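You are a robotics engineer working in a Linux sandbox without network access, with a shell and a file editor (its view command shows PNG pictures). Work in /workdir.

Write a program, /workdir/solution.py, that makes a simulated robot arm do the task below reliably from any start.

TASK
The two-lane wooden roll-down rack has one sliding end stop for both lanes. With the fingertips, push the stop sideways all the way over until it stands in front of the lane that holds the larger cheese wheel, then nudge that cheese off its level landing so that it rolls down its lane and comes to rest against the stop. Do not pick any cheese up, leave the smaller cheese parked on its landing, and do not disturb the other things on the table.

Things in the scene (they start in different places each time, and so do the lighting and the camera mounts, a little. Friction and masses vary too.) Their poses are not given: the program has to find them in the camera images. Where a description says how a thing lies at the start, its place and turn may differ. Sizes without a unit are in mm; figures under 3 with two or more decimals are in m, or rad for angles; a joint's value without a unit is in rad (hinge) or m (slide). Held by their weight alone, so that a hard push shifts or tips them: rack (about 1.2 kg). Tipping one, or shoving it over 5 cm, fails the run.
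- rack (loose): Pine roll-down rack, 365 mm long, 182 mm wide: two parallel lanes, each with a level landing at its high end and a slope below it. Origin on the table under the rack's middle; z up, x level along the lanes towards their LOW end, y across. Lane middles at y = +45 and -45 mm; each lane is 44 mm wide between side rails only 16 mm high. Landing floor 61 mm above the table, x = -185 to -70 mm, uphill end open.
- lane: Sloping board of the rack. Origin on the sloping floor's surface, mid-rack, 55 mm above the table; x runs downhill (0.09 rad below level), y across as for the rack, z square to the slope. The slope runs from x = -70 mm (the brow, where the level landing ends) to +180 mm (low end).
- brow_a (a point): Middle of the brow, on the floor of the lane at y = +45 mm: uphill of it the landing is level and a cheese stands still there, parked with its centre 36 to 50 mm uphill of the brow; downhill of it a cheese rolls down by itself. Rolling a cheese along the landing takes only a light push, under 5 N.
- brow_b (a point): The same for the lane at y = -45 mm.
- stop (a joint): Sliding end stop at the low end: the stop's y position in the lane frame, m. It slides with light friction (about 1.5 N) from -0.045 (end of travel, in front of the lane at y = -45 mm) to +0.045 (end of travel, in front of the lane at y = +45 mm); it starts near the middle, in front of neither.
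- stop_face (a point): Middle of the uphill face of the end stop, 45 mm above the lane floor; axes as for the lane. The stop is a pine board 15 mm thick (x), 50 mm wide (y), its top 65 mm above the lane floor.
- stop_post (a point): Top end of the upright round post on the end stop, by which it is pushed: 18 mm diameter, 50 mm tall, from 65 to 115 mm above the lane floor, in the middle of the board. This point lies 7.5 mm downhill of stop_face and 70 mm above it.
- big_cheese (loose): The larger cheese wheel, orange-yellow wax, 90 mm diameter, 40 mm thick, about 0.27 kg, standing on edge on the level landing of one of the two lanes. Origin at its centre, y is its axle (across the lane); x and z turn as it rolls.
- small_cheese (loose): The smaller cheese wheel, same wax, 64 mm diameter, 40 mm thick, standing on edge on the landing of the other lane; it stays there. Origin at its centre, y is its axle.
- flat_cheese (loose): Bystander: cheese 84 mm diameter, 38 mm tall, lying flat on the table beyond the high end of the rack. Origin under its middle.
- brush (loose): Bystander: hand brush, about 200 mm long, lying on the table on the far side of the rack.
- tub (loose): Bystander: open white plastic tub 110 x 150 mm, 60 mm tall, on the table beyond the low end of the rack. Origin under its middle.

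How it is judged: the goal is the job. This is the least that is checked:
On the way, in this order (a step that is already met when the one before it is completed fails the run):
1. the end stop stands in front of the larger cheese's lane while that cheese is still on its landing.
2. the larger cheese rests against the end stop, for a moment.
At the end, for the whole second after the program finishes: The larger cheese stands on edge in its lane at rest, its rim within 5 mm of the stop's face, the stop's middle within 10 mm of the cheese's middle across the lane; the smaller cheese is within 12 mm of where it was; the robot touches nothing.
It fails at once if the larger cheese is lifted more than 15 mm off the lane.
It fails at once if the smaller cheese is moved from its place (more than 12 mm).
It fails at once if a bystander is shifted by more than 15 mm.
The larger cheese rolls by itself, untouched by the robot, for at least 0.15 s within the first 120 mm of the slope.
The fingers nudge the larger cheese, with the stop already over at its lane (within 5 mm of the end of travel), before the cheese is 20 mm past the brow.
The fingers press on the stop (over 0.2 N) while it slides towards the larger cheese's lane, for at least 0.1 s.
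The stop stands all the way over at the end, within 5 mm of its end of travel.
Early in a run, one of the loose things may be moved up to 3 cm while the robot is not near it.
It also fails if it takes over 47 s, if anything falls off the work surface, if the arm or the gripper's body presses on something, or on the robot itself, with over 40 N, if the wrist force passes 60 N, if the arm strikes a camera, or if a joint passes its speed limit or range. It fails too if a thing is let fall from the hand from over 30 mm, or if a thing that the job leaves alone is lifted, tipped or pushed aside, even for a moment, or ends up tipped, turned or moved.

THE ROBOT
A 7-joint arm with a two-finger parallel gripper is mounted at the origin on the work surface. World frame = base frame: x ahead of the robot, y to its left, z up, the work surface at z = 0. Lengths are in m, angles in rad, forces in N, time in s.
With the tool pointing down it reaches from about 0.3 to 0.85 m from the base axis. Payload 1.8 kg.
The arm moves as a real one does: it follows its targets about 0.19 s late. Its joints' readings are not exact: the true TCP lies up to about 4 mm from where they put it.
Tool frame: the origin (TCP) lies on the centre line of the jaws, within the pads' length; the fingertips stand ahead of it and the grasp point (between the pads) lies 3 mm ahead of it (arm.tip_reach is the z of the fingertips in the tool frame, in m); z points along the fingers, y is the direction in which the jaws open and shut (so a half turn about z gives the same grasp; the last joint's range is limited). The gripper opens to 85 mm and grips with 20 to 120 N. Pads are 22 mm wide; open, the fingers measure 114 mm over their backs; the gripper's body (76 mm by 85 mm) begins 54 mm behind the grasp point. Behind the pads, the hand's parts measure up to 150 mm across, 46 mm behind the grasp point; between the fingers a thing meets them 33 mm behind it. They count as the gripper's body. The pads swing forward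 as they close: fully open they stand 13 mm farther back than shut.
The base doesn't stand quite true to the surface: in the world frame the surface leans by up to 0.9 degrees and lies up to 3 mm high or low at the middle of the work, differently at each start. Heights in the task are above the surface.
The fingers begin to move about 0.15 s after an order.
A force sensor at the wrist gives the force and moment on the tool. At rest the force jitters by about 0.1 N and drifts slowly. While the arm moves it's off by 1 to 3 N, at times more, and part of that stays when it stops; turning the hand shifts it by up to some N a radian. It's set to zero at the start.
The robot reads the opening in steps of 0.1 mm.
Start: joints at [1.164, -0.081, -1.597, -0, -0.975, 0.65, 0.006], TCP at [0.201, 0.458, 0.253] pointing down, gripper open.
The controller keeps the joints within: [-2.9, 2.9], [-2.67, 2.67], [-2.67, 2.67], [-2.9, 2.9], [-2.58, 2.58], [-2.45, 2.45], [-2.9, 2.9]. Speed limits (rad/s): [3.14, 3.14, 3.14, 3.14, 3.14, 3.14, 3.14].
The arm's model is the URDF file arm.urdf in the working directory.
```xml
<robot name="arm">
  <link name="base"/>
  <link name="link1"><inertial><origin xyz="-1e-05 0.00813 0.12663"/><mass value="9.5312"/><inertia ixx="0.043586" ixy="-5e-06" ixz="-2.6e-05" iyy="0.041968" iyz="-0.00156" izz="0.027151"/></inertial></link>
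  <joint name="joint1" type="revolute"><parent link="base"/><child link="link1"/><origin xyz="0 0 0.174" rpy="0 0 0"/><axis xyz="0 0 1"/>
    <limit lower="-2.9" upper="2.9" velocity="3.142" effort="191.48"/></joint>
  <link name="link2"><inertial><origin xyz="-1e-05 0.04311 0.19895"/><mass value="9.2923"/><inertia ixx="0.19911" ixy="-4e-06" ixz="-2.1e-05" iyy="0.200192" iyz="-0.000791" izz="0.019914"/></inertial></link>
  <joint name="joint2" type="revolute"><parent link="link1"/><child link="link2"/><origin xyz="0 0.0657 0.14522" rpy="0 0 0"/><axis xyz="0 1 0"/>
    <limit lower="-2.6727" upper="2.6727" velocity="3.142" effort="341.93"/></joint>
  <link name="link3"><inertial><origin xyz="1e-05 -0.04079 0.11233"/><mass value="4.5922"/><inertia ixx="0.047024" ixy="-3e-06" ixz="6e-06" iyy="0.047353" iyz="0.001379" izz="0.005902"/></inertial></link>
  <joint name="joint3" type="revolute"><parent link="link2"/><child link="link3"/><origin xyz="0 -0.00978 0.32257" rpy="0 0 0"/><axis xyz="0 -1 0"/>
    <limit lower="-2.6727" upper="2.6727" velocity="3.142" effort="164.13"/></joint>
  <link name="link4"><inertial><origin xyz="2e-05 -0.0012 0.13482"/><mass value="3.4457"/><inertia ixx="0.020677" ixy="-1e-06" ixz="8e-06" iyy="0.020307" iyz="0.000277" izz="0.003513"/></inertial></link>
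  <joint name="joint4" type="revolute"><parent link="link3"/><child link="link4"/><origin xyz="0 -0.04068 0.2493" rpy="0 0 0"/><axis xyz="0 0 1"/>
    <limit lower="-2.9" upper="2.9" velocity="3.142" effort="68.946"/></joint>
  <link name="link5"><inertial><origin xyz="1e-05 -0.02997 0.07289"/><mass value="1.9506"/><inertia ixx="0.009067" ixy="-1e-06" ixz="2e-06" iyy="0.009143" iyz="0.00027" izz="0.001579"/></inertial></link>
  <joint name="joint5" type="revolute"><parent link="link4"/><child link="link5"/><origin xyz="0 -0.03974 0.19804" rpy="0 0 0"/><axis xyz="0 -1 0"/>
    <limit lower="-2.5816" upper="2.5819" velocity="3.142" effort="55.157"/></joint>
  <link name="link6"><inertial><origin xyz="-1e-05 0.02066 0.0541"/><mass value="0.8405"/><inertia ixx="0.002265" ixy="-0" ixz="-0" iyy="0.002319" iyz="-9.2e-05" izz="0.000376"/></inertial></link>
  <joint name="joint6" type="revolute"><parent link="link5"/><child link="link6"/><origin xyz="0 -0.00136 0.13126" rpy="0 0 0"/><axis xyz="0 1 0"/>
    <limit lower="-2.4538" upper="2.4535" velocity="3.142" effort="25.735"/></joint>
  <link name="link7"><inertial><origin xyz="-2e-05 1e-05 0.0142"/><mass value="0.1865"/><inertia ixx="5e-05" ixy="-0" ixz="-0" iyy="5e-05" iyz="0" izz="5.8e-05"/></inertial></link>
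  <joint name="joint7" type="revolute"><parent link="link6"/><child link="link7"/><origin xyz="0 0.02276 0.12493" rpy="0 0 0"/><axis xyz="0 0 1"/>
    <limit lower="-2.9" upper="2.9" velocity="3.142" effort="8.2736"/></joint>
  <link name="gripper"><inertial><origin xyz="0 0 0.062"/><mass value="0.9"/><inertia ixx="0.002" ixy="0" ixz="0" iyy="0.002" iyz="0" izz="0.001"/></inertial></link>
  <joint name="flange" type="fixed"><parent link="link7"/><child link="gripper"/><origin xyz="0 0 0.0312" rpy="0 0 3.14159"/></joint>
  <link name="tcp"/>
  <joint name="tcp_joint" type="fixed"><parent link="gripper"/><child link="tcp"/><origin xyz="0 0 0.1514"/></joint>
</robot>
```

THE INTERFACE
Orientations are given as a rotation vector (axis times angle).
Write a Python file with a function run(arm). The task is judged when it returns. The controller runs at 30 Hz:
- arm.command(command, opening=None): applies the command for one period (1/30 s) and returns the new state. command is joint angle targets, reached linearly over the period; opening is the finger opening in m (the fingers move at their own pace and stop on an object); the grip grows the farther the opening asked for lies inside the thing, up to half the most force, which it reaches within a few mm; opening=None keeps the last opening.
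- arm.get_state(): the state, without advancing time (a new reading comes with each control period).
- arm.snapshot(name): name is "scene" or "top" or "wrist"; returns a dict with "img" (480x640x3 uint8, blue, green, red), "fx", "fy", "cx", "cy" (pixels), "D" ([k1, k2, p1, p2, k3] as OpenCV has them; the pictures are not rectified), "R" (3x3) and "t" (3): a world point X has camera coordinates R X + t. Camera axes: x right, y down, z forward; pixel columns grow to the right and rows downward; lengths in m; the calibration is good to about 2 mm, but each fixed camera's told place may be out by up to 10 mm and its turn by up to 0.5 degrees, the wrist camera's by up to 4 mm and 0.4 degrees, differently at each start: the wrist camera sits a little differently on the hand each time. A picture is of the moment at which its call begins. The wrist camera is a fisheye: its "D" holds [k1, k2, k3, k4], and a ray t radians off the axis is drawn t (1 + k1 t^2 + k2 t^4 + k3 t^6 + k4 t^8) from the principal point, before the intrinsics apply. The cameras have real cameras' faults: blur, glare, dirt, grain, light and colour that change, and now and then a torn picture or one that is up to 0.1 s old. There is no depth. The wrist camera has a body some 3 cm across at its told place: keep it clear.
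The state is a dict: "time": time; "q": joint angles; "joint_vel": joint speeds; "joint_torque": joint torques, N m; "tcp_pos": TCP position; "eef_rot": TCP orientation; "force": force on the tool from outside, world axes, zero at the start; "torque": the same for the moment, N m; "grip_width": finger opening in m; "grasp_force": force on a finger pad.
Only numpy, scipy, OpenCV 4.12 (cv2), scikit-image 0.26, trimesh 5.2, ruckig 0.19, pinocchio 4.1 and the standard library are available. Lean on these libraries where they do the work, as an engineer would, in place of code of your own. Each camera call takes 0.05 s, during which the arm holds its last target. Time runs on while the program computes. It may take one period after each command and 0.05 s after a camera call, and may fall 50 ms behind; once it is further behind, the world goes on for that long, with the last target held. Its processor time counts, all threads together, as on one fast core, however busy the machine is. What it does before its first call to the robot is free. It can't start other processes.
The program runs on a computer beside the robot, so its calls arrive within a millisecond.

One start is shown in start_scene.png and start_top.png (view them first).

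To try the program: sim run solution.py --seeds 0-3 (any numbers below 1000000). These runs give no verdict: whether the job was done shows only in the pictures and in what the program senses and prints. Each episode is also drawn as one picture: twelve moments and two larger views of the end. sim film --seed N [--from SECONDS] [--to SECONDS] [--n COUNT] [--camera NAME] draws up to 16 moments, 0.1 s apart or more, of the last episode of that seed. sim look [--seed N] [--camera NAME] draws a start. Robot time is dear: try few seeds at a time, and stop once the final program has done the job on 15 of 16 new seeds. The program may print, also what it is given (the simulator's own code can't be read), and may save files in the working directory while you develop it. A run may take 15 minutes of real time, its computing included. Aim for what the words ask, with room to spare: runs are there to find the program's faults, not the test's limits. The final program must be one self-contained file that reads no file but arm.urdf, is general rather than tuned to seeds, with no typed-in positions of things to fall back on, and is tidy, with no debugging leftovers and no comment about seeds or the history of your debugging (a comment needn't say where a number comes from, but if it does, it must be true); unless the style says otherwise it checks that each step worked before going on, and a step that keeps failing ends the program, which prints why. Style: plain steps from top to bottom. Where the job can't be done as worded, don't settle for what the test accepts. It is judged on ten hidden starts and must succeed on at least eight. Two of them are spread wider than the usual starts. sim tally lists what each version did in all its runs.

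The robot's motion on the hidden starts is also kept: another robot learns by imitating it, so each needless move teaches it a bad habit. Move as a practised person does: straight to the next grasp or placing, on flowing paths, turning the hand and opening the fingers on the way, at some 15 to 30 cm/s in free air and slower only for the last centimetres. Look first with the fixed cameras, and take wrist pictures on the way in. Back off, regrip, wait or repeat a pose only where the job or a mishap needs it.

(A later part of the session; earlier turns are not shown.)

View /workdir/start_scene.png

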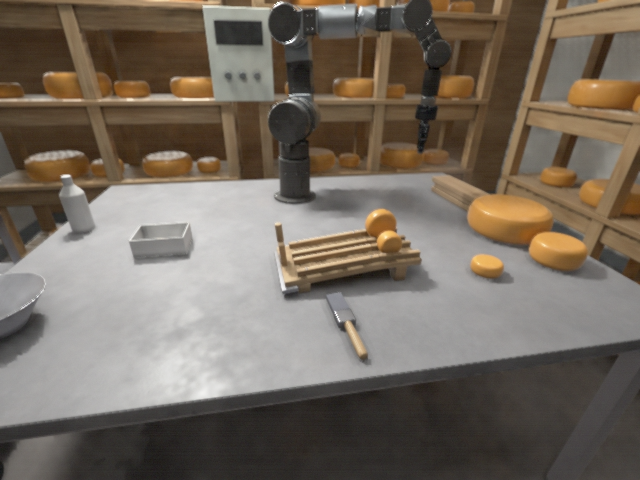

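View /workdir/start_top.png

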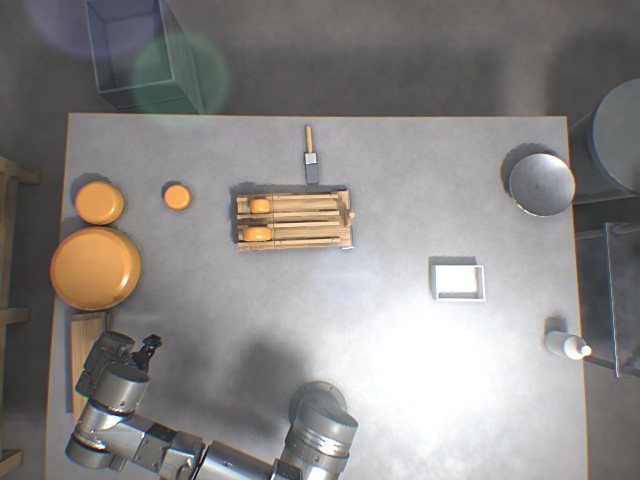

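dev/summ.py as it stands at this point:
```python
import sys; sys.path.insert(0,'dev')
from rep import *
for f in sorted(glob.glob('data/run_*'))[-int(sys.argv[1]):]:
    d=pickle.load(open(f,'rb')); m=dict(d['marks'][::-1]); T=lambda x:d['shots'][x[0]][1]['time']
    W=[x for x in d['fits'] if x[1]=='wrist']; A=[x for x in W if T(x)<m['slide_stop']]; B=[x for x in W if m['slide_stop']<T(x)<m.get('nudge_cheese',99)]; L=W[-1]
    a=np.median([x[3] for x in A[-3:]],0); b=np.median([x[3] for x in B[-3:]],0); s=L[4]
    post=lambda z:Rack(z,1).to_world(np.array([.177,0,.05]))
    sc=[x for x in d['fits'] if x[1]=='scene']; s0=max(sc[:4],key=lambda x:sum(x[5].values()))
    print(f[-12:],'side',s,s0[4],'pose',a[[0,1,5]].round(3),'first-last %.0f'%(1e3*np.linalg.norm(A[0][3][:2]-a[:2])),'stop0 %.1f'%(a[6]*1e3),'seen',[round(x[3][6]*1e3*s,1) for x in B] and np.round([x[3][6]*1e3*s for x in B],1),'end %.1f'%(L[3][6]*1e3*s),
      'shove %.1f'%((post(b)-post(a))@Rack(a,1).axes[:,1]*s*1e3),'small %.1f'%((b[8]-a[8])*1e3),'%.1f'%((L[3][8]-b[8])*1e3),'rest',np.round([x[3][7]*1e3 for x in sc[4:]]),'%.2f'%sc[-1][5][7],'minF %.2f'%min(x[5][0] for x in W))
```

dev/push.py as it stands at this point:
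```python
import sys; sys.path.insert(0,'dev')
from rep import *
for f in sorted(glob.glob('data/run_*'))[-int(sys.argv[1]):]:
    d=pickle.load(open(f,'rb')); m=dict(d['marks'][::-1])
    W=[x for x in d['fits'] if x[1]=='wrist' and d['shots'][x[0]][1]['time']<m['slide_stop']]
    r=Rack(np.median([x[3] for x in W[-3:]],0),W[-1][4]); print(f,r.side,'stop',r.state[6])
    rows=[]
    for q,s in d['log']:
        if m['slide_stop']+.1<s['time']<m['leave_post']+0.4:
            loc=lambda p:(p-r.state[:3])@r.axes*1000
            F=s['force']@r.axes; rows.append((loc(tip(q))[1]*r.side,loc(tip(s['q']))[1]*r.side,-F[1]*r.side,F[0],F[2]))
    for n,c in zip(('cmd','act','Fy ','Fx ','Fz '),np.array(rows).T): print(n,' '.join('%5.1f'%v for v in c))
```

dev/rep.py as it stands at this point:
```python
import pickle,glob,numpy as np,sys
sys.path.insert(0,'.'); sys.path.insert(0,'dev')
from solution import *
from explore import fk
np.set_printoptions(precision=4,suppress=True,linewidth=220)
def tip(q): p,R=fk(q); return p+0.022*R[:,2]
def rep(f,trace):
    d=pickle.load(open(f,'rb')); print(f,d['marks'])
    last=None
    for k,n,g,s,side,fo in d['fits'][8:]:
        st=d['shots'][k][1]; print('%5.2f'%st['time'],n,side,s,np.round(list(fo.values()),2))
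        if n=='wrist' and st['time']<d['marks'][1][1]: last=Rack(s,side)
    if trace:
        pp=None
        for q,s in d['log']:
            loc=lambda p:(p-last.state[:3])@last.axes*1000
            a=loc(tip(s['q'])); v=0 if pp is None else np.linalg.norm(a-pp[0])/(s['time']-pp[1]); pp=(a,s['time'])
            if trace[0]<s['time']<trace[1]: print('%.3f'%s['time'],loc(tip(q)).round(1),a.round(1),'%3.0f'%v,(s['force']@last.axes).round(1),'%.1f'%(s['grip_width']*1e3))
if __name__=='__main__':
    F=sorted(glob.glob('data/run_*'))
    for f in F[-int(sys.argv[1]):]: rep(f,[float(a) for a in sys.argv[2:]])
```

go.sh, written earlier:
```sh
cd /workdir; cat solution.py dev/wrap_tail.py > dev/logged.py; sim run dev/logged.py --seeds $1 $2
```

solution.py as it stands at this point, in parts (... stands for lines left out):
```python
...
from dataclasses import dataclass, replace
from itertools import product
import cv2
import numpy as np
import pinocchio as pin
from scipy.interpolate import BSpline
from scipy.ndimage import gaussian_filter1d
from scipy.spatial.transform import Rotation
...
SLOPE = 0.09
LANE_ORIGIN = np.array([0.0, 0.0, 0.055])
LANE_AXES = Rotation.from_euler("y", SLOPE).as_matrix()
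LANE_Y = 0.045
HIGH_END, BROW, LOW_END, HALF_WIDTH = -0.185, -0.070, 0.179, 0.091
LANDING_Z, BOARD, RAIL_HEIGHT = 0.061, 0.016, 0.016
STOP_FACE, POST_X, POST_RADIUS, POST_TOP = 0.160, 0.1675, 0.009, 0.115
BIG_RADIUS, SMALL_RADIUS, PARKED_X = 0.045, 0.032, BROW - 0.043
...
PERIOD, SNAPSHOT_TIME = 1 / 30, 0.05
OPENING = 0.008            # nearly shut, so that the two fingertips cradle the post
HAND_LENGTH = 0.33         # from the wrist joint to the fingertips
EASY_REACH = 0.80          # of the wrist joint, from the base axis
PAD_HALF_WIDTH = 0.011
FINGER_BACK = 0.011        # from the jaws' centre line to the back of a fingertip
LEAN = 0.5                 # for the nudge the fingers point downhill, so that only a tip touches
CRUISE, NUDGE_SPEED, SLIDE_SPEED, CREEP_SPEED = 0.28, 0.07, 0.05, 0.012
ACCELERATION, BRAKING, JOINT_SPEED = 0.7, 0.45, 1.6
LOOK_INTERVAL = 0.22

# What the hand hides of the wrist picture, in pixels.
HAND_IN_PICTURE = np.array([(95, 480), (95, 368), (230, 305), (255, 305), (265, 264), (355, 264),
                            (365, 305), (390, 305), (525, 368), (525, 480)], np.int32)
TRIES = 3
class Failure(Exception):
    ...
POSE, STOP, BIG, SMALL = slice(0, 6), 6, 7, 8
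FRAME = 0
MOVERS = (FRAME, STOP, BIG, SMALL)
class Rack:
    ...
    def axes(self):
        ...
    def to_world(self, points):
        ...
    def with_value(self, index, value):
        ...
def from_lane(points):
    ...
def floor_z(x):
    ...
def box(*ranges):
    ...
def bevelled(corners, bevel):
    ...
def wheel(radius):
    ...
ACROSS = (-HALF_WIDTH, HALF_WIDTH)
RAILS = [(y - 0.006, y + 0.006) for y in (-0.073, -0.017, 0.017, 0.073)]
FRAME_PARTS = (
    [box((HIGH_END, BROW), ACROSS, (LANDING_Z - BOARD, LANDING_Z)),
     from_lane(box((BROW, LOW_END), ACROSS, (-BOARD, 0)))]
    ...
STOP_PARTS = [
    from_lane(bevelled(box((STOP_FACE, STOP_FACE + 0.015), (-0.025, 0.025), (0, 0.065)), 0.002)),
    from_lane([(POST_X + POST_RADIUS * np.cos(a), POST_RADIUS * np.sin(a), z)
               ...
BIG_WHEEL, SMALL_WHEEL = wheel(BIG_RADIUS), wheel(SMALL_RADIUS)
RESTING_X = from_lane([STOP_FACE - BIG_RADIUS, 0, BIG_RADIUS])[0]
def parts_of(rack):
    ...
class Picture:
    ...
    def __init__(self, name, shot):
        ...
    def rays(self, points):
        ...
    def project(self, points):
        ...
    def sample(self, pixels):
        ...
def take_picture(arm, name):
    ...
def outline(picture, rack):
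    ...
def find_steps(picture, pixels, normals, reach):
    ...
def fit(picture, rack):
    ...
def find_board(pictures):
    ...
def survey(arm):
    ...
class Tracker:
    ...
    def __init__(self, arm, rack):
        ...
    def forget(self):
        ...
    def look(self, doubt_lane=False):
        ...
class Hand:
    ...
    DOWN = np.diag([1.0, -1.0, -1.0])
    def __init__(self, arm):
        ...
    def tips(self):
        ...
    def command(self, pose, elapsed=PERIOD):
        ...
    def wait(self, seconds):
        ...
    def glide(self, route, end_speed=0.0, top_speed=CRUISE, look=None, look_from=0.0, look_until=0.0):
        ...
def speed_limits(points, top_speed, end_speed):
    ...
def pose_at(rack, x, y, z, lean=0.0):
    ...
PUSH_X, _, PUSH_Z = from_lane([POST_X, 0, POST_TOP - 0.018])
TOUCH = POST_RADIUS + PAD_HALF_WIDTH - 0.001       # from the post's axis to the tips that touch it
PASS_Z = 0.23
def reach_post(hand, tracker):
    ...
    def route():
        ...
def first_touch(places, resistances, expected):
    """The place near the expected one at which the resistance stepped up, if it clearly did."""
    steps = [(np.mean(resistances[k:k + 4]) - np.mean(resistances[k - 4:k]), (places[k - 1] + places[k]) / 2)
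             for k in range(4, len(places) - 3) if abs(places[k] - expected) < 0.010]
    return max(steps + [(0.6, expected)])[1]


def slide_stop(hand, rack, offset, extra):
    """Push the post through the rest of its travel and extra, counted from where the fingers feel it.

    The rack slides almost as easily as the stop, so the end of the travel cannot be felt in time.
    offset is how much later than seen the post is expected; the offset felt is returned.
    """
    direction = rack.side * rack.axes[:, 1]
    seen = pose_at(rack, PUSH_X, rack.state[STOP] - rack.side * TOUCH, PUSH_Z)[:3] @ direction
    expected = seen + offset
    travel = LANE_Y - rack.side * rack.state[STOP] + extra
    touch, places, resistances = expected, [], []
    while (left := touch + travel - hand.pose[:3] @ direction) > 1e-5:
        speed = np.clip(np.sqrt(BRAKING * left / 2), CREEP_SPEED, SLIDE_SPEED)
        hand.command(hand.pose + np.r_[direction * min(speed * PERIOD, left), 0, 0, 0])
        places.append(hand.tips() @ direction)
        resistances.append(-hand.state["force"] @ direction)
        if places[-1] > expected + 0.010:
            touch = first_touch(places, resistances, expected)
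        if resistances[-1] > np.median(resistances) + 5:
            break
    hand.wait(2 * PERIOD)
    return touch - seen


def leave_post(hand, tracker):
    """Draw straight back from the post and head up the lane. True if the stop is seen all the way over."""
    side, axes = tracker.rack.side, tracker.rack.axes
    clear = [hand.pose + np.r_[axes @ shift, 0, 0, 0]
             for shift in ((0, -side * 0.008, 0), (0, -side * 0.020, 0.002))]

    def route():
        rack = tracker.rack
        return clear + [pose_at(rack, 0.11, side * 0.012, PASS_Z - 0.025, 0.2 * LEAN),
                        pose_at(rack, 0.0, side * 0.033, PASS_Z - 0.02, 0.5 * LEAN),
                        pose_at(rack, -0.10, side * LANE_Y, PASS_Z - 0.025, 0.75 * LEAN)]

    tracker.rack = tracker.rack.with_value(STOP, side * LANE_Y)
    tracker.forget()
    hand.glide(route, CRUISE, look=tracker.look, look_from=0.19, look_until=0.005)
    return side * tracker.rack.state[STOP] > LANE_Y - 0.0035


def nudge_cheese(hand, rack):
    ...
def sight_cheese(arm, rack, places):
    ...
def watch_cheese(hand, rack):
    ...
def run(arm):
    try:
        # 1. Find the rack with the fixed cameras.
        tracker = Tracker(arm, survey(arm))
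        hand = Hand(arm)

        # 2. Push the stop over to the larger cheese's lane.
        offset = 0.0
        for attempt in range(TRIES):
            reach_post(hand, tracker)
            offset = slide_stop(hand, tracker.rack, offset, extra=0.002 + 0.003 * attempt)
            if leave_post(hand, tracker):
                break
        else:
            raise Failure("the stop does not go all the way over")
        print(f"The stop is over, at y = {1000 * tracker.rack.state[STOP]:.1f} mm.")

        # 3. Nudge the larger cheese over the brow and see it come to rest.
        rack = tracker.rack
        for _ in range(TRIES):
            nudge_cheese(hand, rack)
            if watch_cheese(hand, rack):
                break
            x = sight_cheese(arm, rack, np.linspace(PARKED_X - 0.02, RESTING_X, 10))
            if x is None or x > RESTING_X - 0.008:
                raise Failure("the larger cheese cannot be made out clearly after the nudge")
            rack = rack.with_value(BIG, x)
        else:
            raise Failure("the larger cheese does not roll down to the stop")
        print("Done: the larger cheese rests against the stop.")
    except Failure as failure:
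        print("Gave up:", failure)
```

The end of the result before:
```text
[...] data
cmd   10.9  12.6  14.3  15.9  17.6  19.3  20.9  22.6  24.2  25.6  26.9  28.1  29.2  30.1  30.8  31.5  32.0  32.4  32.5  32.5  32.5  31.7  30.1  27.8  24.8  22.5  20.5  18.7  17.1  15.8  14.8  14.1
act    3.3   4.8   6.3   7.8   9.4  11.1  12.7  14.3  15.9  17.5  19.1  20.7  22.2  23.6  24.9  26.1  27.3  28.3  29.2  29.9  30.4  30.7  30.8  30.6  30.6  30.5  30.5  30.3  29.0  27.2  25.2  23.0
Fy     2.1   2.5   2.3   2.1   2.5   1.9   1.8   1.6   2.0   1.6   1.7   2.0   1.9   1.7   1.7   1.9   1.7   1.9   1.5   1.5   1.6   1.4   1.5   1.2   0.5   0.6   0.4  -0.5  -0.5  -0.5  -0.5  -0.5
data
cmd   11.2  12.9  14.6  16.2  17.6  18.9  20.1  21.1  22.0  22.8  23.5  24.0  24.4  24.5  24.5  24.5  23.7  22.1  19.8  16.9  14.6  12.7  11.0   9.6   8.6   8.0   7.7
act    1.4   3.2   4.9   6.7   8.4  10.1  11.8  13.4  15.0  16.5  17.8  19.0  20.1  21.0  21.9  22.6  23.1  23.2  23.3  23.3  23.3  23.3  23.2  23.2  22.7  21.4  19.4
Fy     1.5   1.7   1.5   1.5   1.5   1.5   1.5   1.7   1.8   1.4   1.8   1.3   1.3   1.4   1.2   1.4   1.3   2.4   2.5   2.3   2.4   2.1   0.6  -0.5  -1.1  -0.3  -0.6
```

```bash
cd /workdir; python3 - <<'E'
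s=open('solution.py').read()
a=s.index("def slide_stop"); b=s.index("def leave_post")
s=s[:a]+'''def slide_stop(hand, rack, offset, extra):
    """Push the post through the rest of its travel and extra, counted from where the fingers feel it.

    The rack slides almost as easily as the stop, so the end of the travel is only a faint bump. It
    is felt for at a creep, and for no more than a few millimetres past where it should be.
    offset is how much later than seen the post is expected; the offset felt is returned.
    """
    direction = rack.side * rack.axes[:, 1]
    seen = pose_at(rack, PUSH_X, rack.state[STOP] - rack.side * TOUCH, PUSH_Z)[:3] @ direction
    expected = seen + offset
    travel = LANE_Y - rack.side * rack.state[STOP] + extra
    touch, bumped, places, resistances = expected, False, [], []
    while (left := touch + travel - hand.pose[:3] @ direction) > (0 if bumped else -0.006):
        speed = np.clip(np.sqrt(BRAKING * max(left, 0) / 2), CREEP_SPEED, SLIDE_SPEED)
        hand.command(hand.pose + np.r_[direction * speed * PERIOD, 0, 0, 0])
        places.append(hand.tips() @ direction)
        resistances.append(-hand.state["force"] @ direction)
        if places[-1] > expected + 0.010:
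            touch = first_touch(places, resistances, expected)
        bumped |= left < 0.002 and resistances[-1] > np.median(resistances[-9:]) + 0.7
        if resistances[-1] > np.median(resistances) + 5:
            break
    hand.wait(PERIOD)
    return touch - seen


'''+s[b:]
s=s.replace("extra=0.002 + 0.003 * attempt","extra=0.001 + 0.003 * attempt").replace("0.28, 0.07, 0.05, 0.012","0.28, 0.07, 0.05, 0.010")
open('solution.py','w').write(s)
E
bash dev/go.sh 13-16 | grep -v -E 'drawn|pkl|touch'; python3 dev/summ.py 4; python3 dev/push.py 4 | grep -v -E '^F[xz]' | cut -c1-4,130-
```

```text
seed 13: ran (11.09 s, 0.06 s of it while the program computed)
  peaks (forces smoothed over 0.04 s; joint_speed as a share of its limit): {'wrist_N': 3.03, 'joint_speed': 0.25}
  printed:
    The stop is over, at y = -43.2 mm.
    Done: the larger cheese rests against the stop.
seed 14: ran (11.31 s, 0.07 s of it while the program computed)
  peaks (forces smoothed over 0.04 s; joint_speed as a share of its limit): {'wrist_N': 3.25, 'joint_speed': 0.24}
  printed:
    The stop is over, at y = 45.8 mm.
    Done: the larger cheese rests against the stop.
seed 15: ran (11.53 s, 0.07 s of it while the program computed)
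  peaks (forces smoothed over 0.04 s; joint_speed as a share of its limit): {'wrist_N': 2.46, 'joint_speed': 0.27}
  printed:
    The stop is over, at y = 46.7 mm.
    Done: the larger cheese rests against the stop.
seed 16: ran (11.76 s, 0.06 s of it while the program computed)
  peaks (forces smoothed over 0.04 s; joint_speed as a share of its limit): {'wrist_N': 2.59, 'joint_speed': 0.29}
  printed:
    The stop is over, at y = -44.4 mm.
    Done: the larger cheese rests against the stop.
4 run
33396137.pkl side -1 -1 pose [ 0.568  0.083 -1.704] first-last 8 stop0 1.6 seen [42.8 43.9 43.2] end 45.8 shove 3.4 small 2.1 1.3 rest [119. 119. 119. 119.] 1.00 minF 0.59
74049968.pkl side 1 1 pose [ 0.61  -0.013 -1.806] first-last 6 stop0 15.7 seen [46.1 46.7 47.2] end 43.6 shove 6.7 small -1.4 -0.8 rest [121. 121. 121. 121.] 1.00 minF 0.83
41862875.pkl side 1 1 pose [ 0.577  0.033 -1.397] first-last 4 stop0 8.4 seen [44.9 45.8 46.6] end 43.0 shove 2.6 small -2.7 0.4 rest [119. 119. 118. 119.] 0.90 minF 0.86
17844619.pkl side -1 -1 pose [ 0.547 -0.102 -1.652] first-last 3 stop0 6.7 seen [43.9 45.4 44.4] end 45.0 shove 2.6 small -0.3 -1.9 rest [121. 120. 120. 121.] 1.00 minF 0.76
data
cmd   13.4  15.0  16.5  17.9  19.2  20.3  21.3  22.2  22.9  23.5  23.9  24.2  24.6  24.9  25.2  25.6  25.6  24.8  23.2  20.9  18.0  15.7  13.8  12.1  10.6   9.6   8.9   8.6
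act    3.9   5.7   7.4   9.1  10.8  12.5  14.0  15.5  16.9  18.2  19.3  20.3  21.2  22.0  22.7  22.9  23.1  23.8  24.6  24.8  24.8  24.8  24.8  24.7  24.4  23.6  22.1  20.0
Fy     1.9   2.5   2.3   2.1   2.4   2.4   2.2   2.2   2.0   2.2   2.0   2.0   2.0   1.9   1.9   3.1   3.8   3.0   2.3   2.9   2.7   2.6   2.2   0.8   0.4  -0.2   0.4   0.9
data
cmd   26.3  27.2  28.1  28.8  29.4  29.8  30.1  30.5  30.8  31.1  31.5  31.8  32.1  32.5  32.8  33.1  33.5  33.8  34.1  34.5  34.8  35.1  35.5  35.8  36.1  36.1  35.4  33.8  31.5  28.4  26.1  24.1  22.2  20.5  19.1  17.9  17.0
act   18.4  20.0  21.5  23.0  24.4  25.8  27.0  28.1  29.1  30.0  30.6  30.7  30.7  30.7  30.7  30.8  31.2  31.6  31.9  32.1  32.5  32.8  33.2  33.6  34.0  34.3  34.7  35.1  35.3  35.4  35.4  35.4  35.3  34.5  32.5  29.8  27.1
Fy     1.2   1.3   1.3   1.7   1.3   1.4   1.3   1.1   1.3   1.0   0.5   1.0   1.2   0.9   1.0   1.4   1.2   1.6   1.6   1.8   1.8   1.9   2.1   1.8   1.8   1.9   2.0   2.0   1.6   1.8   1.7   1.3  -0.4  -1.0  -0.9  -0.5  -0.5
data
cmd   19.3  20.9  22.6  24.1  25.4  26.7  27.8  28.7  29.5  30.2  30.8  31.2  31.5  31.9  32.2  32.5  32.9  33.2  33.5  33.9  34.2  34.5  34.5  33.8  32.2  29.9  26.9  24.6  22.5  20.7  19.0  17.6  16.6  15.7  15.0
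act   11.1  12.7  14.3  15.9  17.5  19.1  20.6  22.1  23.4  24.7  25.9  26.9  27.9  28.7  29.3  29.7  30.0  30.2  30.4  30.5  30.9  31.1  31.3  31.7  32.1  32.5  32.7  32.6  32.6  32.6  32.2  30.7  28.4  25.8  23.2
Fy     1.9   1.8   1.6   2.0   1.6   1.7   2.0   1.8   1.7   1.7   1.9   1.7   1.8   1.5   1.5   1.7   1.6   1.7   1.8   1.8   1.9   2.8   3.1   2.7   2.8   2.5   2.4   2.3   2.1   0.9  -0.8  -0.2  -0.6  -0.0   0.6
data
cmd    4.4   6.1   7.8   9.4  11.1  12.6  14.1  15.3  16.5  17.5  18.4  19.1  19.7  20.2  20.5  20.9  21.2  21.5  21.5  20.8  19.2  16.9  14.0  11.7   9.9   8.2   6.8   5.9   5.4   5.3
act   -4.8  -3.1  -1.4   0.3   2.0   3.7   5.4   7.0   8.7  10.3  11.8  13.2  14.5  15.6  16.7  17.6  18.4  18.7  19.0  19.6  20.1  20.5  20.5  20.5  20.5  20.5  20.4  20.1  18.8  16.9
Fy     0.7   1.3   1.2   1.0   0.9   1.2   1.1   0.8   1.3   0.8   0.6   1.0   0.8   0.5   0.5   0.7   0.5   1.6   1.6   1.4   1.1   1.2   1.1   1.0   1.3   0.6  -0.7  -1.7  -1.2  -0.8
```

```bash
cd /workdir; python3 - <<'E'
s=open('solution.py').read()
a=s.index("def slide_stop"); b=s.index("def leave_post")
s=s[:a]+'''def slide_stop(hand, rack, offset, extra):
    """Push the post through the rest of its travel and extra, counted from where the fingers feel it.

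    The rack slides almost as easily as the stop, so the end of the travel is too faint to stop on.
    offset is how much later than seen the post is expected; the offset felt is returned.
    """
    direction = rack.side * rack.axes[:, 1]
    seen = pose_at(rack, PUSH_X, rack.state[STOP] - rack.side * TOUCH, PUSH_Z)[:3] @ direction
    expected = seen + offset
    travel = LANE_Y - rack.side * rack.state[STOP] + extra
    touch, places, resistances = expected, [], []
    while (left := touch + travel - hand.pose[:3] @ direction) > 1e-5:
        speed = np.clip(np.sqrt(BRAKING * left / 2), CREEP_SPEED, SLIDE_SPEED)
        hand.command(hand.pose + np.r_[direction * min(speed * PERIOD, left), 0, 0, 0])
        places.append(hand.tips() @ direction)
        resistances.append(-hand.state["force"] @ direction)
        if places[-1] > expected + 0.010:
            touch = first_touch(places, resistances, expected)
        if resistances[-1] > np.median(resistances) + 5:
            break
    hand.wait(2 * PERIOD)
    return touch - seen


'''+s[b:]
s=s.replace("extra=0.001 + 0.003 * attempt","extra=0.002 + 0.003 * attempt").replace("0.28, 0.07, 0.05, 0.010","0.28, 0.07, 0.05, 0.012")
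open('solution.py','w').write(s)
E
sim run solution.py --seeds 1000-1007
```

```text
seed 1000: ran (11.25 s, 0.12 s of it while the program computed)
  peaks (forces smoothed over 0.04 s; joint_speed as a share of its limit): {'wrist_N': 2.32, 'joint_speed': 0.28}
  printed:
    The stop is over, at y = -44.7 mm.
    Done: the larger cheese rests against the stop.
seed 1001: ran (11.55 s, 0.12 s of it while the program computed)
  peaks (forces smoothed over 0.04 s; joint_speed as a share of its limit): {'wrist_N': 2.41, 'joint_speed': 0.33}
  printed:
    The stop is over, at y = -43.0 mm.
    Done: the larger cheese rests against the stop.
seed 1002: ran (10.58 s, 0.08 s of it while the program computed)
  peaks (forces smoothed over 0.04 s; joint_speed as a share of its limit): {'wrist_N': 2.45, 'joint_speed': 0.3}
  printed:
    The stop is over, at y = 45.2 mm.
    Done: the larger cheese rests against the stop.
seed 1003: ran (11.17 s, 0.07 s of it while the program computed)
  peaks (forces smoothed over 0.04 s; joint_speed as a share of its limit): {'wrist_N': 2.37, 'joint_speed': 0.34}
  printed:
    The stop is over, at y = -42.6 mm.
    Done: the larger cheese rests against the stop.
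seed 1004: ran (11.48 s, 0.08 s of it while the program computed)
  peaks (forces smoothed over 0.04 s; joint_speed as a share of its limit): {'wrist_N': 2.6, 'joint_speed': 0.25}
  printed:
    The stop is over, at y = 44.2 mm.
    Done: the larger cheese rests against the stop.
seed 1005: ran (11.02 s, 0.09 s of it while the program computed)
  peaks (forces smoothed over 0.04 s; joint_speed as a share of its limit): {'wrist_N': 2.85, 'joint_speed': 0.22}
  printed:
    The stop is over, at y = 45.0 mm.
    Done: the larger cheese rests against the stop.
seed 1006: ran (11.43 s, 0.07 s of it while the program computed)
  peaks (forces smoothed over 0.04 s; joint_speed as a share of its limit): {'wrist_N': 2.35, 'joint_speed': 0.24}
  printed:
    The stop is over, at y = -43.8 mm.
    Done: the larger cheese rests against the stop.
seed 1007: ran (11.02 s, 0.08 s of it while the program computed)
  peaks (forces smoothed over 0.04 s; joint_speed as a share of its limit): {'wrist_N': 2.66, 'joint_speed': 0.28}
  printed:
    The stop is over, at y = 44.4 mm.
    Done: the larger cheese rests against the stop.
seed 1000 drawn, picture: /workdir/pics/film_46_1000.png
seed 1001 drawn, picture: /workdir/pics/film_46_1001.png
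seed 1002 drawn, picture: /workdir/pics/film_46_1002.png
seed 1003 drawn, picture: /workdir/pics/film_46_1003.png
seed 1004 drawn, picture: /workdir/pics/film_46_1004.png
seed 1005 drawn, picture: /workdir/pics/film_46_1005.png
seed 1006 drawn, picture: /workdir/pics/film_46_1006.png
seed 1007 drawn, picture: /workdir/pics/film_46_1007.png
8 run
```

```bash
cd /workdir; sim run solution.py --seeds 1008-1015 | grep -v drawn; python3 - <<'E'
import cv2,glob,numpy as np
def tile(s):
    im=cv2.imread(sorted(glob.glob(f'pics/film_*_{s}.png'))[-1])
    a=cv2.resize(im[70:190,40:280],(400,200),interpolation=cv2.INTER_CUBIC); b=cv2.resize(im[520:640,940:1180],(400,200),interpolation=cv2.INTER_CUBIC)
    w=cv2.resize(im[760:1000,150:510],(400,267)); t=np.vstack([a,b,w]); cv2.putText(t,str(s),(5,20),0,.7,(255,255,255),2); return t
for k in (0,1):
    T=[tile(1000+8*k+i) for i in range(8)]; cv2.imwrite(f'pics/end{k}.png',np.vstack([np.hstack(T[:4]),np.hstack(T[4:])]))
E
```

View /workdir/pics/end0.png

View /workdir/pics/end1.png

```text
seed 1008: ran (10.29 s, 0.06 s of it while the program computed)
  peaks (forces smoothed over 0.04 s; joint_speed as a share of its limit): {'wrist_N': 3.01, 'joint_speed': 0.28}
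  printed:
    The stop is over, at y = 44.6 mm.
    Done: the larger cheese rests against the stop.
seed 1009: ran (11.38 s, 0.05 s of it while the program computed)
  peaks (forces smoothed over 0.04 s; joint_speed as a share of its limit): {'wrist_N': 3.47, 'joint_speed': 0.25}
  printed:
    The stop is over, at y = 43.8 mm.
    Done: the larger cheese rests against the stop.
seed 1010: ran (10.45 s, 0.05 s of it while the program computed)
  peaks (forces smoothed over 0.04 s; joint_speed as a share of its limit): {'wrist_N': 2.53, 'joint_speed': 0.28}
  printed:
    The stop is over, at y = 43.3 mm.
    Done: the larger cheese rests against the stop.
seed 1011: ran (11.27 s, 0.07 s of it while the program computed)
  peaks (forces smoothed over 0.04 s; joint_speed as a share of its limit): {'wrist_N': 2.52, 'joint_speed': 0.27}
  printed:
    The stop is over, at y = 45.4 mm.
    Done: the larger cheese rests against the stop.
seed 1012: ran (10.92 s, 0.06 s of it while the program computed)
  peaks (forces smoothed over 0.04 s; joint_speed as a share of its limit): {'wrist_N': 3.6, 'joint_speed': 0.29}
  printed:
    The stop is over, at y = 43.9 mm.
    Done: the larger cheese rests against the stop.
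seed 1013: ran (11.89 s, 0.07 s of it while the program computed)
  peaks (forces smoothed over 0.04 s; joint_speed as a share of its limit): {'wrist_N': 2.84, 'joint_speed': 0.28}
  printed:
    The stop is over, at y = -43.5 mm.
    Done: the larger cheese rests against the stop.
seed 1014: ran (11.36 s, 0.06 s of it while the program computed)
  peaks (forces smoothed over 0.04 s; joint_speed as a share of its limit): {'wrist_N': 2.55, 'joint_speed': 0.29}
  printed:
    The stop is over, at y = 45.6 mm.
    Done: the larger cheese rests against the stop.
seed 1015: ran (11.14 s, 0.07 s of it while the program computed)
  peaks (forces smoothed over 0.04 s; joint_speed as a share of its limit): {'wrist_N': 2.24, 'joint_speed': 0.3}
  printed:
    The stop is over, at y = -44.6 mm.
    Done: the larger cheese rests against the stop.
8 run
```

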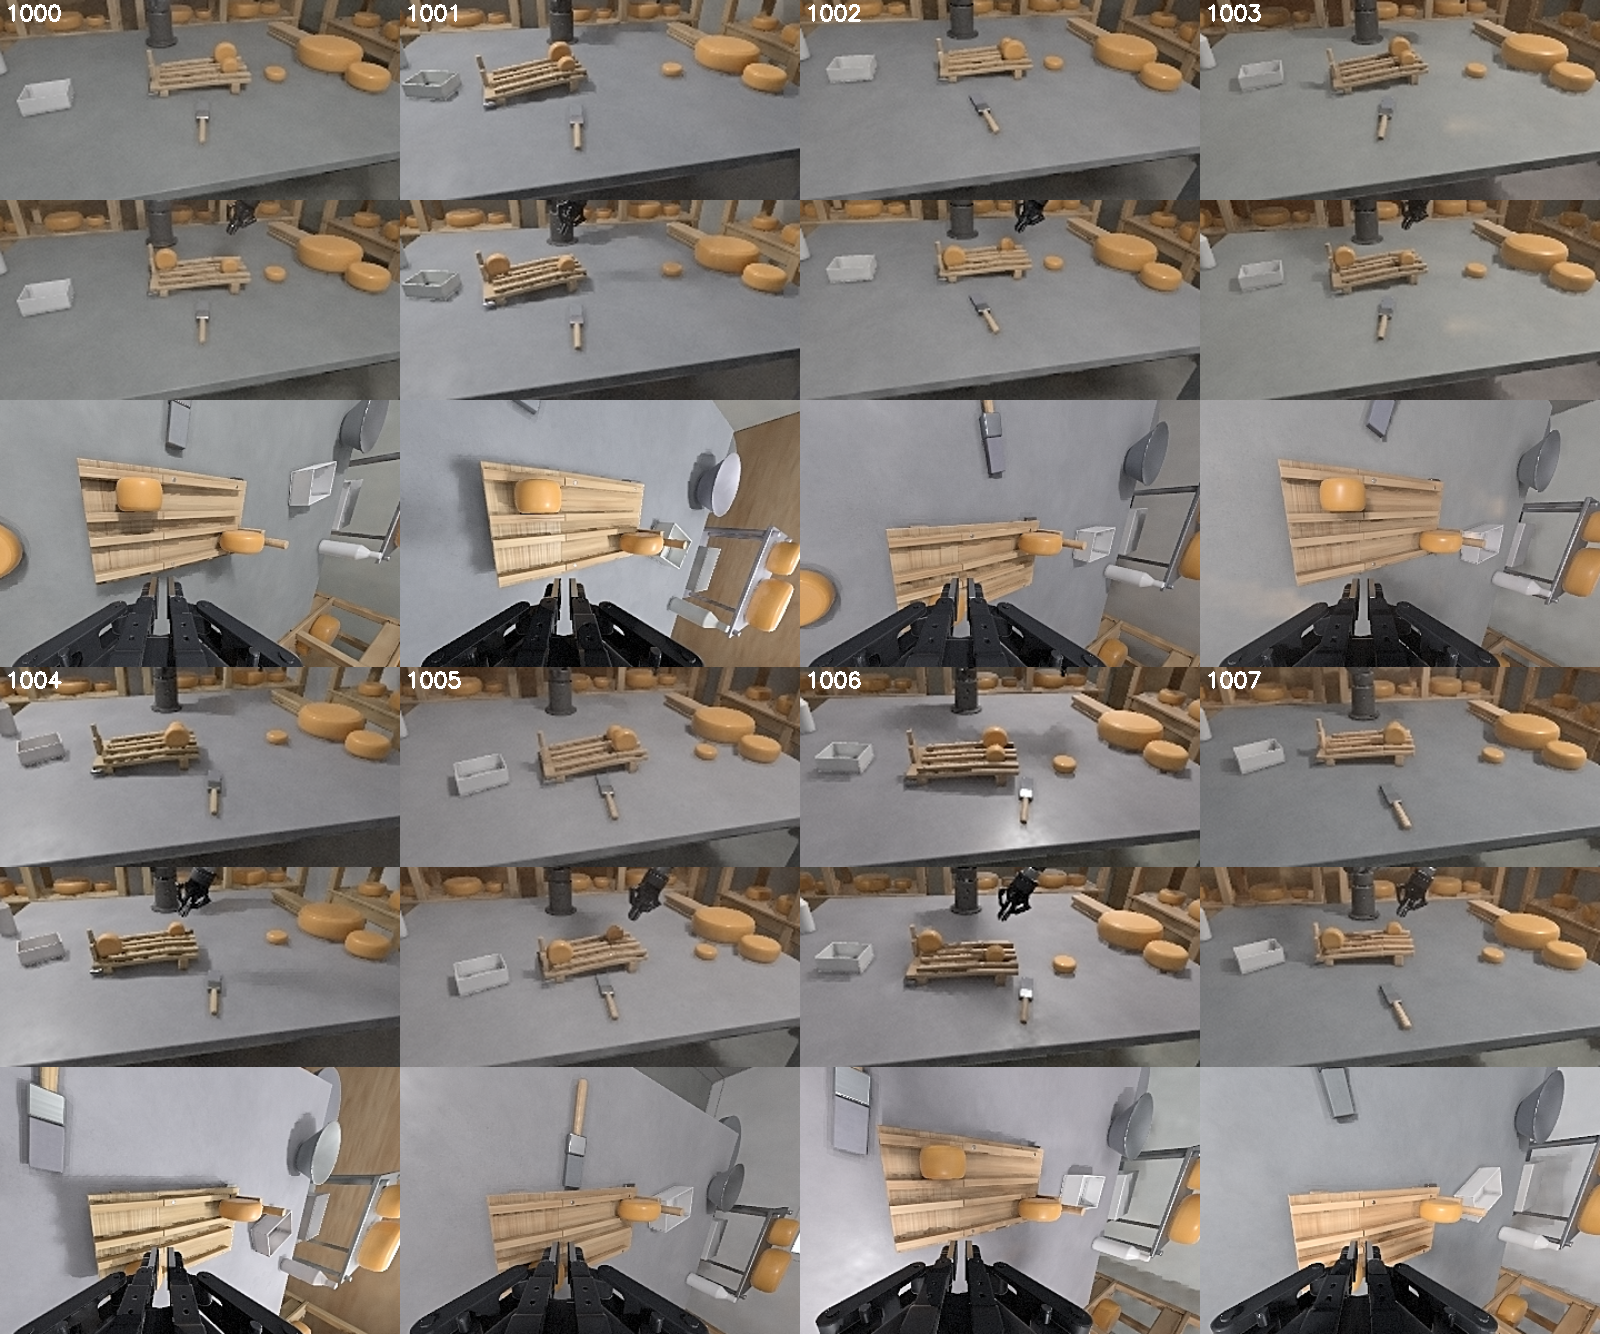

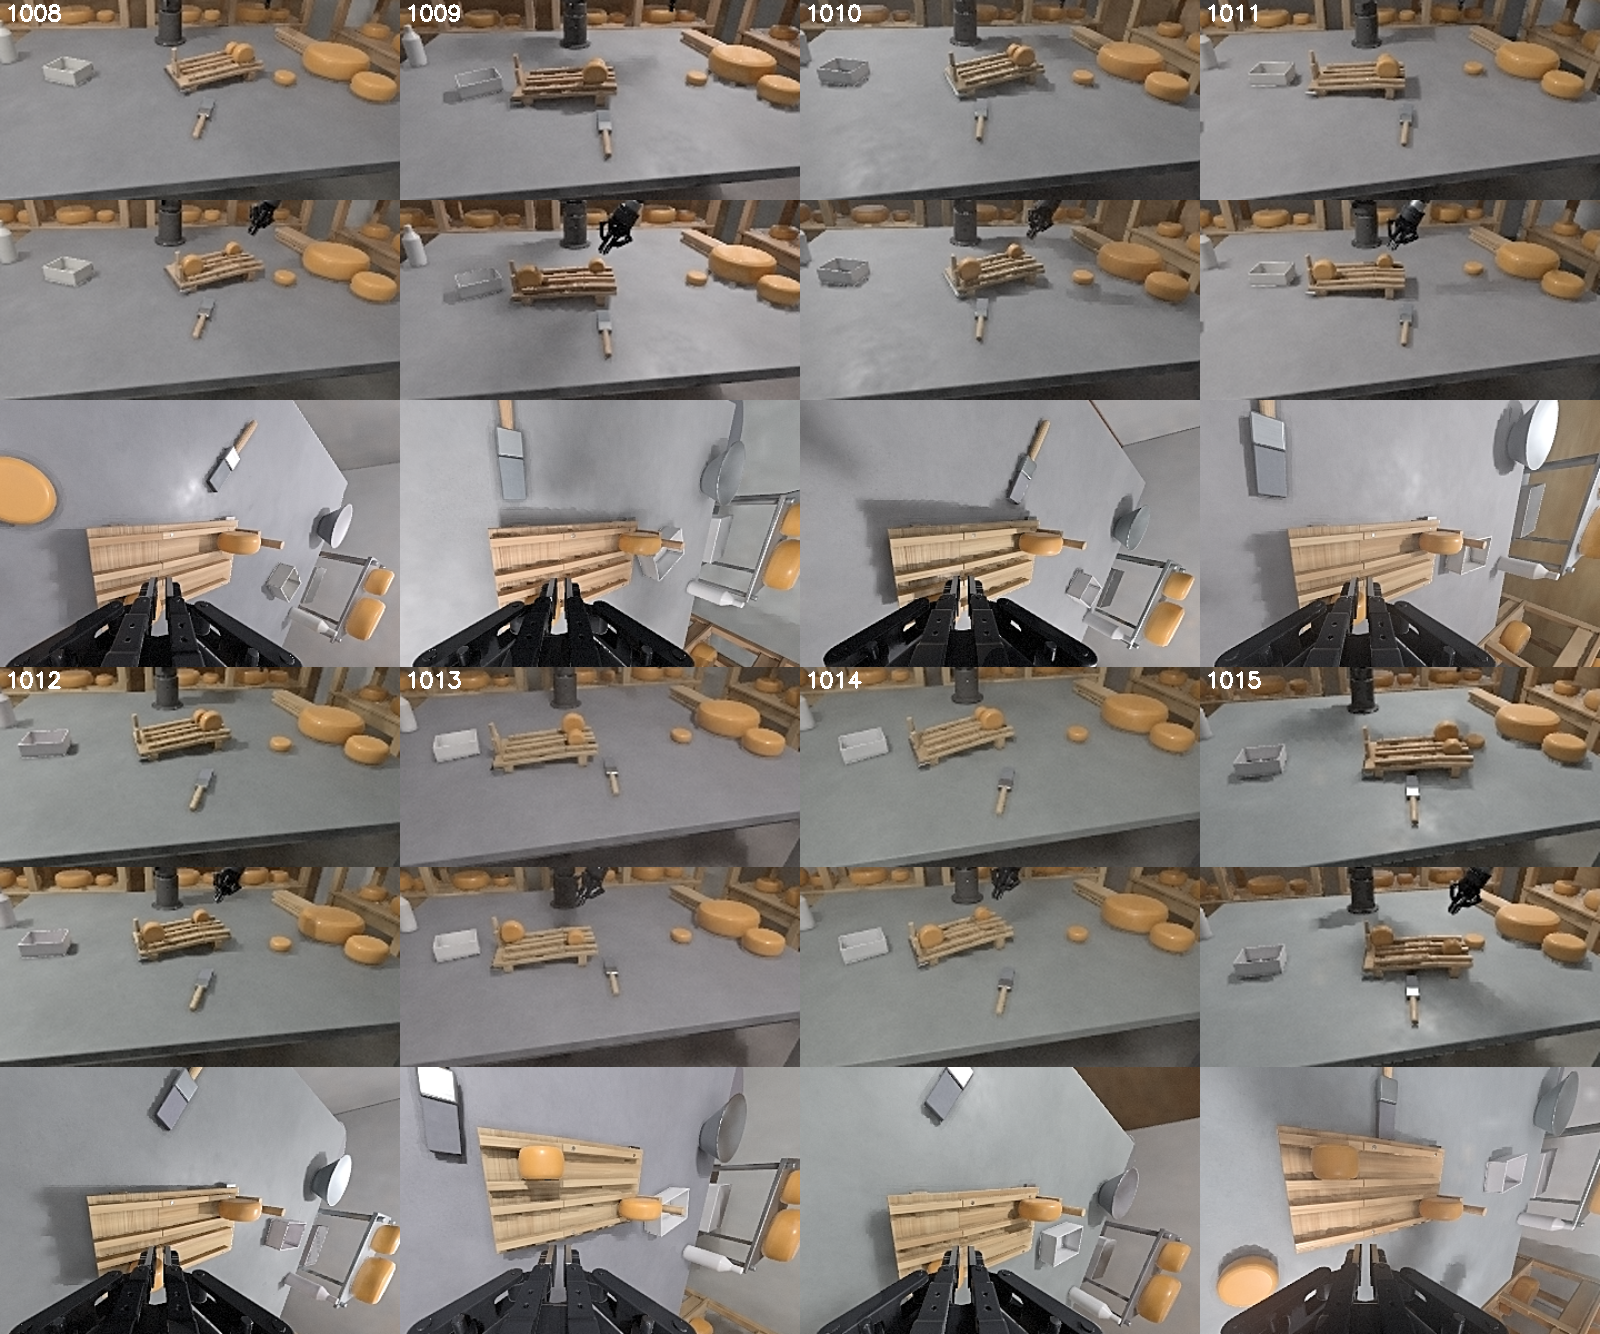

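```bash
cd /workdir; sim film --seed 1003 --from 7.6 --to 9.6 --n 16 --camera wrist; sim tally | tail -15; python3 - <<'E'
import sys; sys.path.insert(0,'dev')
from rep import *
for f in sorted(glob.glob('data/run_*'))[-8:]:
    d=pickle.load(open(f,'rb')); m=dict(d['marks']); W=[x for x in d['fits'] if x[1]=='wrist' and d['shots'][x[0]][1]['time']<m['nudge_cheese']][-2]; r=Rack(W[3],W[4])
    L=[(((tip(s['q'])-r.state[:3])@r.axes),-(s['force']@r.axes)[0]) for q,s in d['log'] if m['nudge_cheese']<s['time']<m['watch_cheese']]
    print(' '.join('%.1f'%F for p,F in L if p[2]<.1 and p[0]>r.state[7]-.068))
E
awk 'length>120' solution.py; grep -n -i -E 'seed|debug|pickle' solution.py; ls pics | grep part
```

```text
picture: /workdir/pics/part_1_1003.png
version 1, dev/cap.py: 2 runs, on seeds 0-1; peak wrist force 1 N, highest fall 0 mm, largest shift of a thing to be left alone 0 mm
version 2, dev/cap.py: 14 runs, on seeds 2-15; peak wrist force 1 N, highest fall 0 mm, largest shift of a thing to be left alone 0 mm
version 3, dev/explore.py: 1 runs, on seeds 2; peak wrist force 1 N, highest fall 0 mm, largest shift of a thing to be left alone 0 mm
version 4, dev/logged.py: 1 runs, on seeds 2; peak wrist force 4 N, highest fall 0 mm, largest shift of a thing to be left alone 6 mm
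version 5, dev/logged.py: 4 runs, on seeds 0-3; peak wrist force 4 N, highest fall 0 mm, largest shift of a thing to be left alone 2 mm
version 6, dev/logged.py: 6 runs, on seeds 5-10; peak wrist force 3 N, highest fall 0 mm, largest shift of a thing to be left alone 1 mm
version 7, dev/fault.py: 1 runs, on seeds 11; peak wrist force 3 N, highest fall 0 mm, largest shift of a thing to be left alone 1 mm
version 8, dev/fault.py: 1 runs, on seeds 4; peak wrist force 4 N, highest fall 0 mm, largest shift of a thing to be left alone 2 mm
version 9, dev/logged.py: 4 runs, on seeds 12-15; peak wrist force 3 N, highest fall 0 mm, largest shift of a thing to be left alone 1 mm
version 10, dev/logged.py: 4 runs, on seeds 13-16; peak wrist force 3 N, highest fall 0 mm, largest shift of a thing to be left alone 1 mm
version 11, solution.py as it stands: 16 runs, on seeds 1000-1015; peak wrist force 4 N, highest fall 0 mm, largest shift of a thing to be left alone 2 mm
-1.0 -0.9 -0.4 -1.1 -0.7 -0.3 -0.2 -0.2 1.3 0.1 0.5 0.3 0.1 0.5 0.2 0.4 0.3 0.3 -0.4 -0.0 -0.0 0.4 0.7 0.6 0.7 0.5 0.5 0.0 -0.7 -1.1
0.7 0.3 0.5 1.1 1.3 1.2 2.1 1.6 1.7 1.7 1.9 2.0 2.2 1.9 2.2 2.3 2.3 2.1 1.9 1.6 1.5 1.9 1.6 1.4 1.3 0.9 1.1 0.7
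0.4 -0.1 0.1 0.3 0.3 1.6 0.9 1.9 1.9 1.6 0.8 1.2 1.4 1.5 1.7 1.4 1.2 1.3 1.4 1.9 1.4 1.5 1.1 1.2 1.1 0.4 0.2 -0.3 -0.6
0.6 0.3 0.2 0.4 0.4 0.3 2.3 1.9 2.0 2.1 1.6 1.7 1.5 1.7 1.6 1.4 1.6 1.7 1.7 1.5 1.6 2.2 1.4 0.5 0.1 -0.1 -0.5
0.6 0.7 0.9 1.1 1.1 1.1 2.1 1.6 2.0 2.1 2.3 1.9 2.2 2.3 2.3 2.1 1.9 1.6 1.5 1.9 1.7 1.7 1.9 1.5 1.5 1.0 1.1 0.9
-0.5 -0.7 -1.6 -1.2 -1.0 -0.4 -0.1 -0.2 1.5 0.2 1.2 0.9 0.7 0.4 0.4 0.4 0.4 0.4 0.2 0.2 0.2 0.4 0.3 0.1 0.6 0.7 0.3 -0.3 -0.7 -1.3
0.7 1.1 0.6 -0.2 0.4 0.8 1.4 2.0 1.3 1.3 1.3 1.4 1.9 1.4 1.5 1.2 1.4 1.6 1.5 1.5 1.2 0.9 1.4 1.0 0.4 0.1 0.0 -0.4 -0.6
-0.1 0.5 -0.3 -0.2 0.3 0.4 1.7 0.7 1.3 0.9 1.4 1.4 1.2 0.6 1.1 1.2 1.3 1.0 1.6 1.4 1.5 0.7 0.8 0.7 0.5 0.5 0.4 0.2 -0.2 -0.5 -0.5 0.2
part_0_2.png
part_1_1003.png
```

View /workdir/pics/part_1_1003.png

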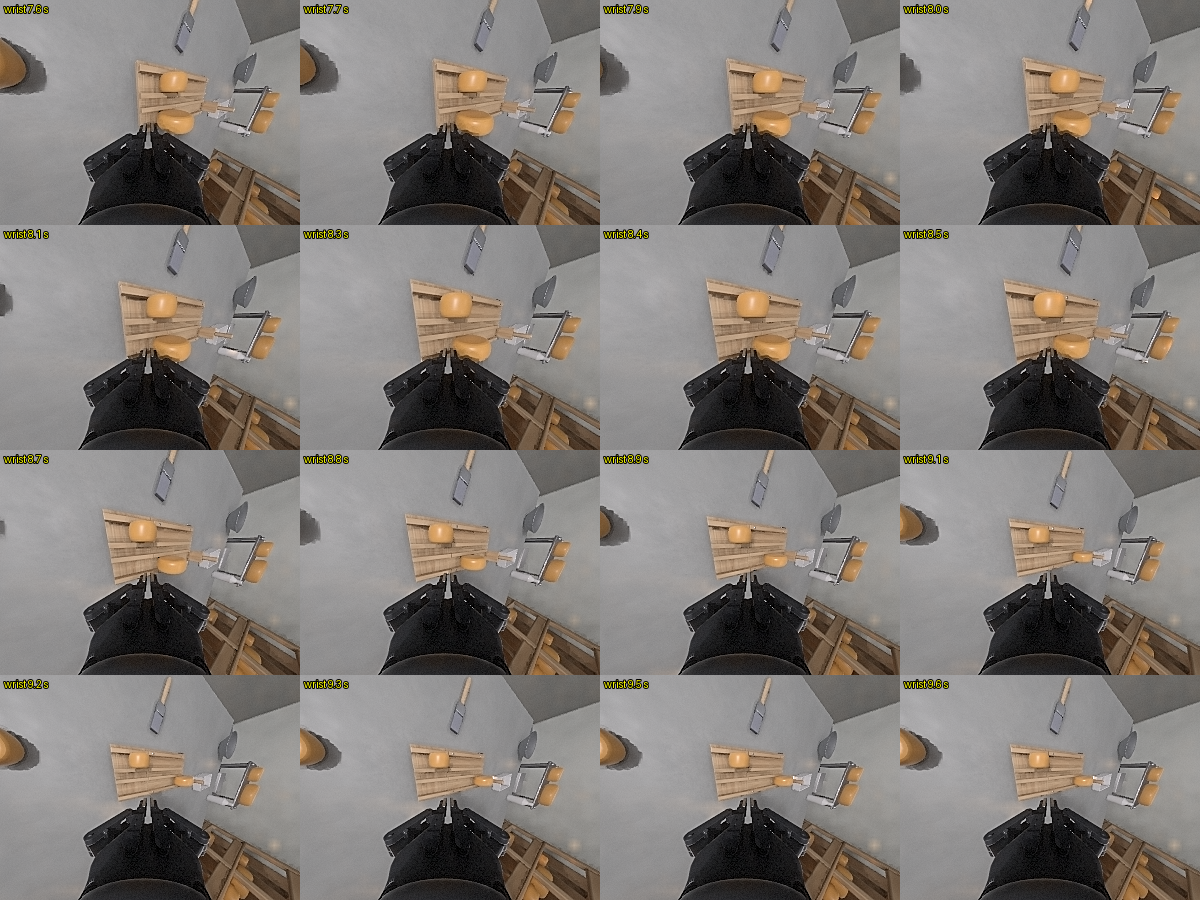

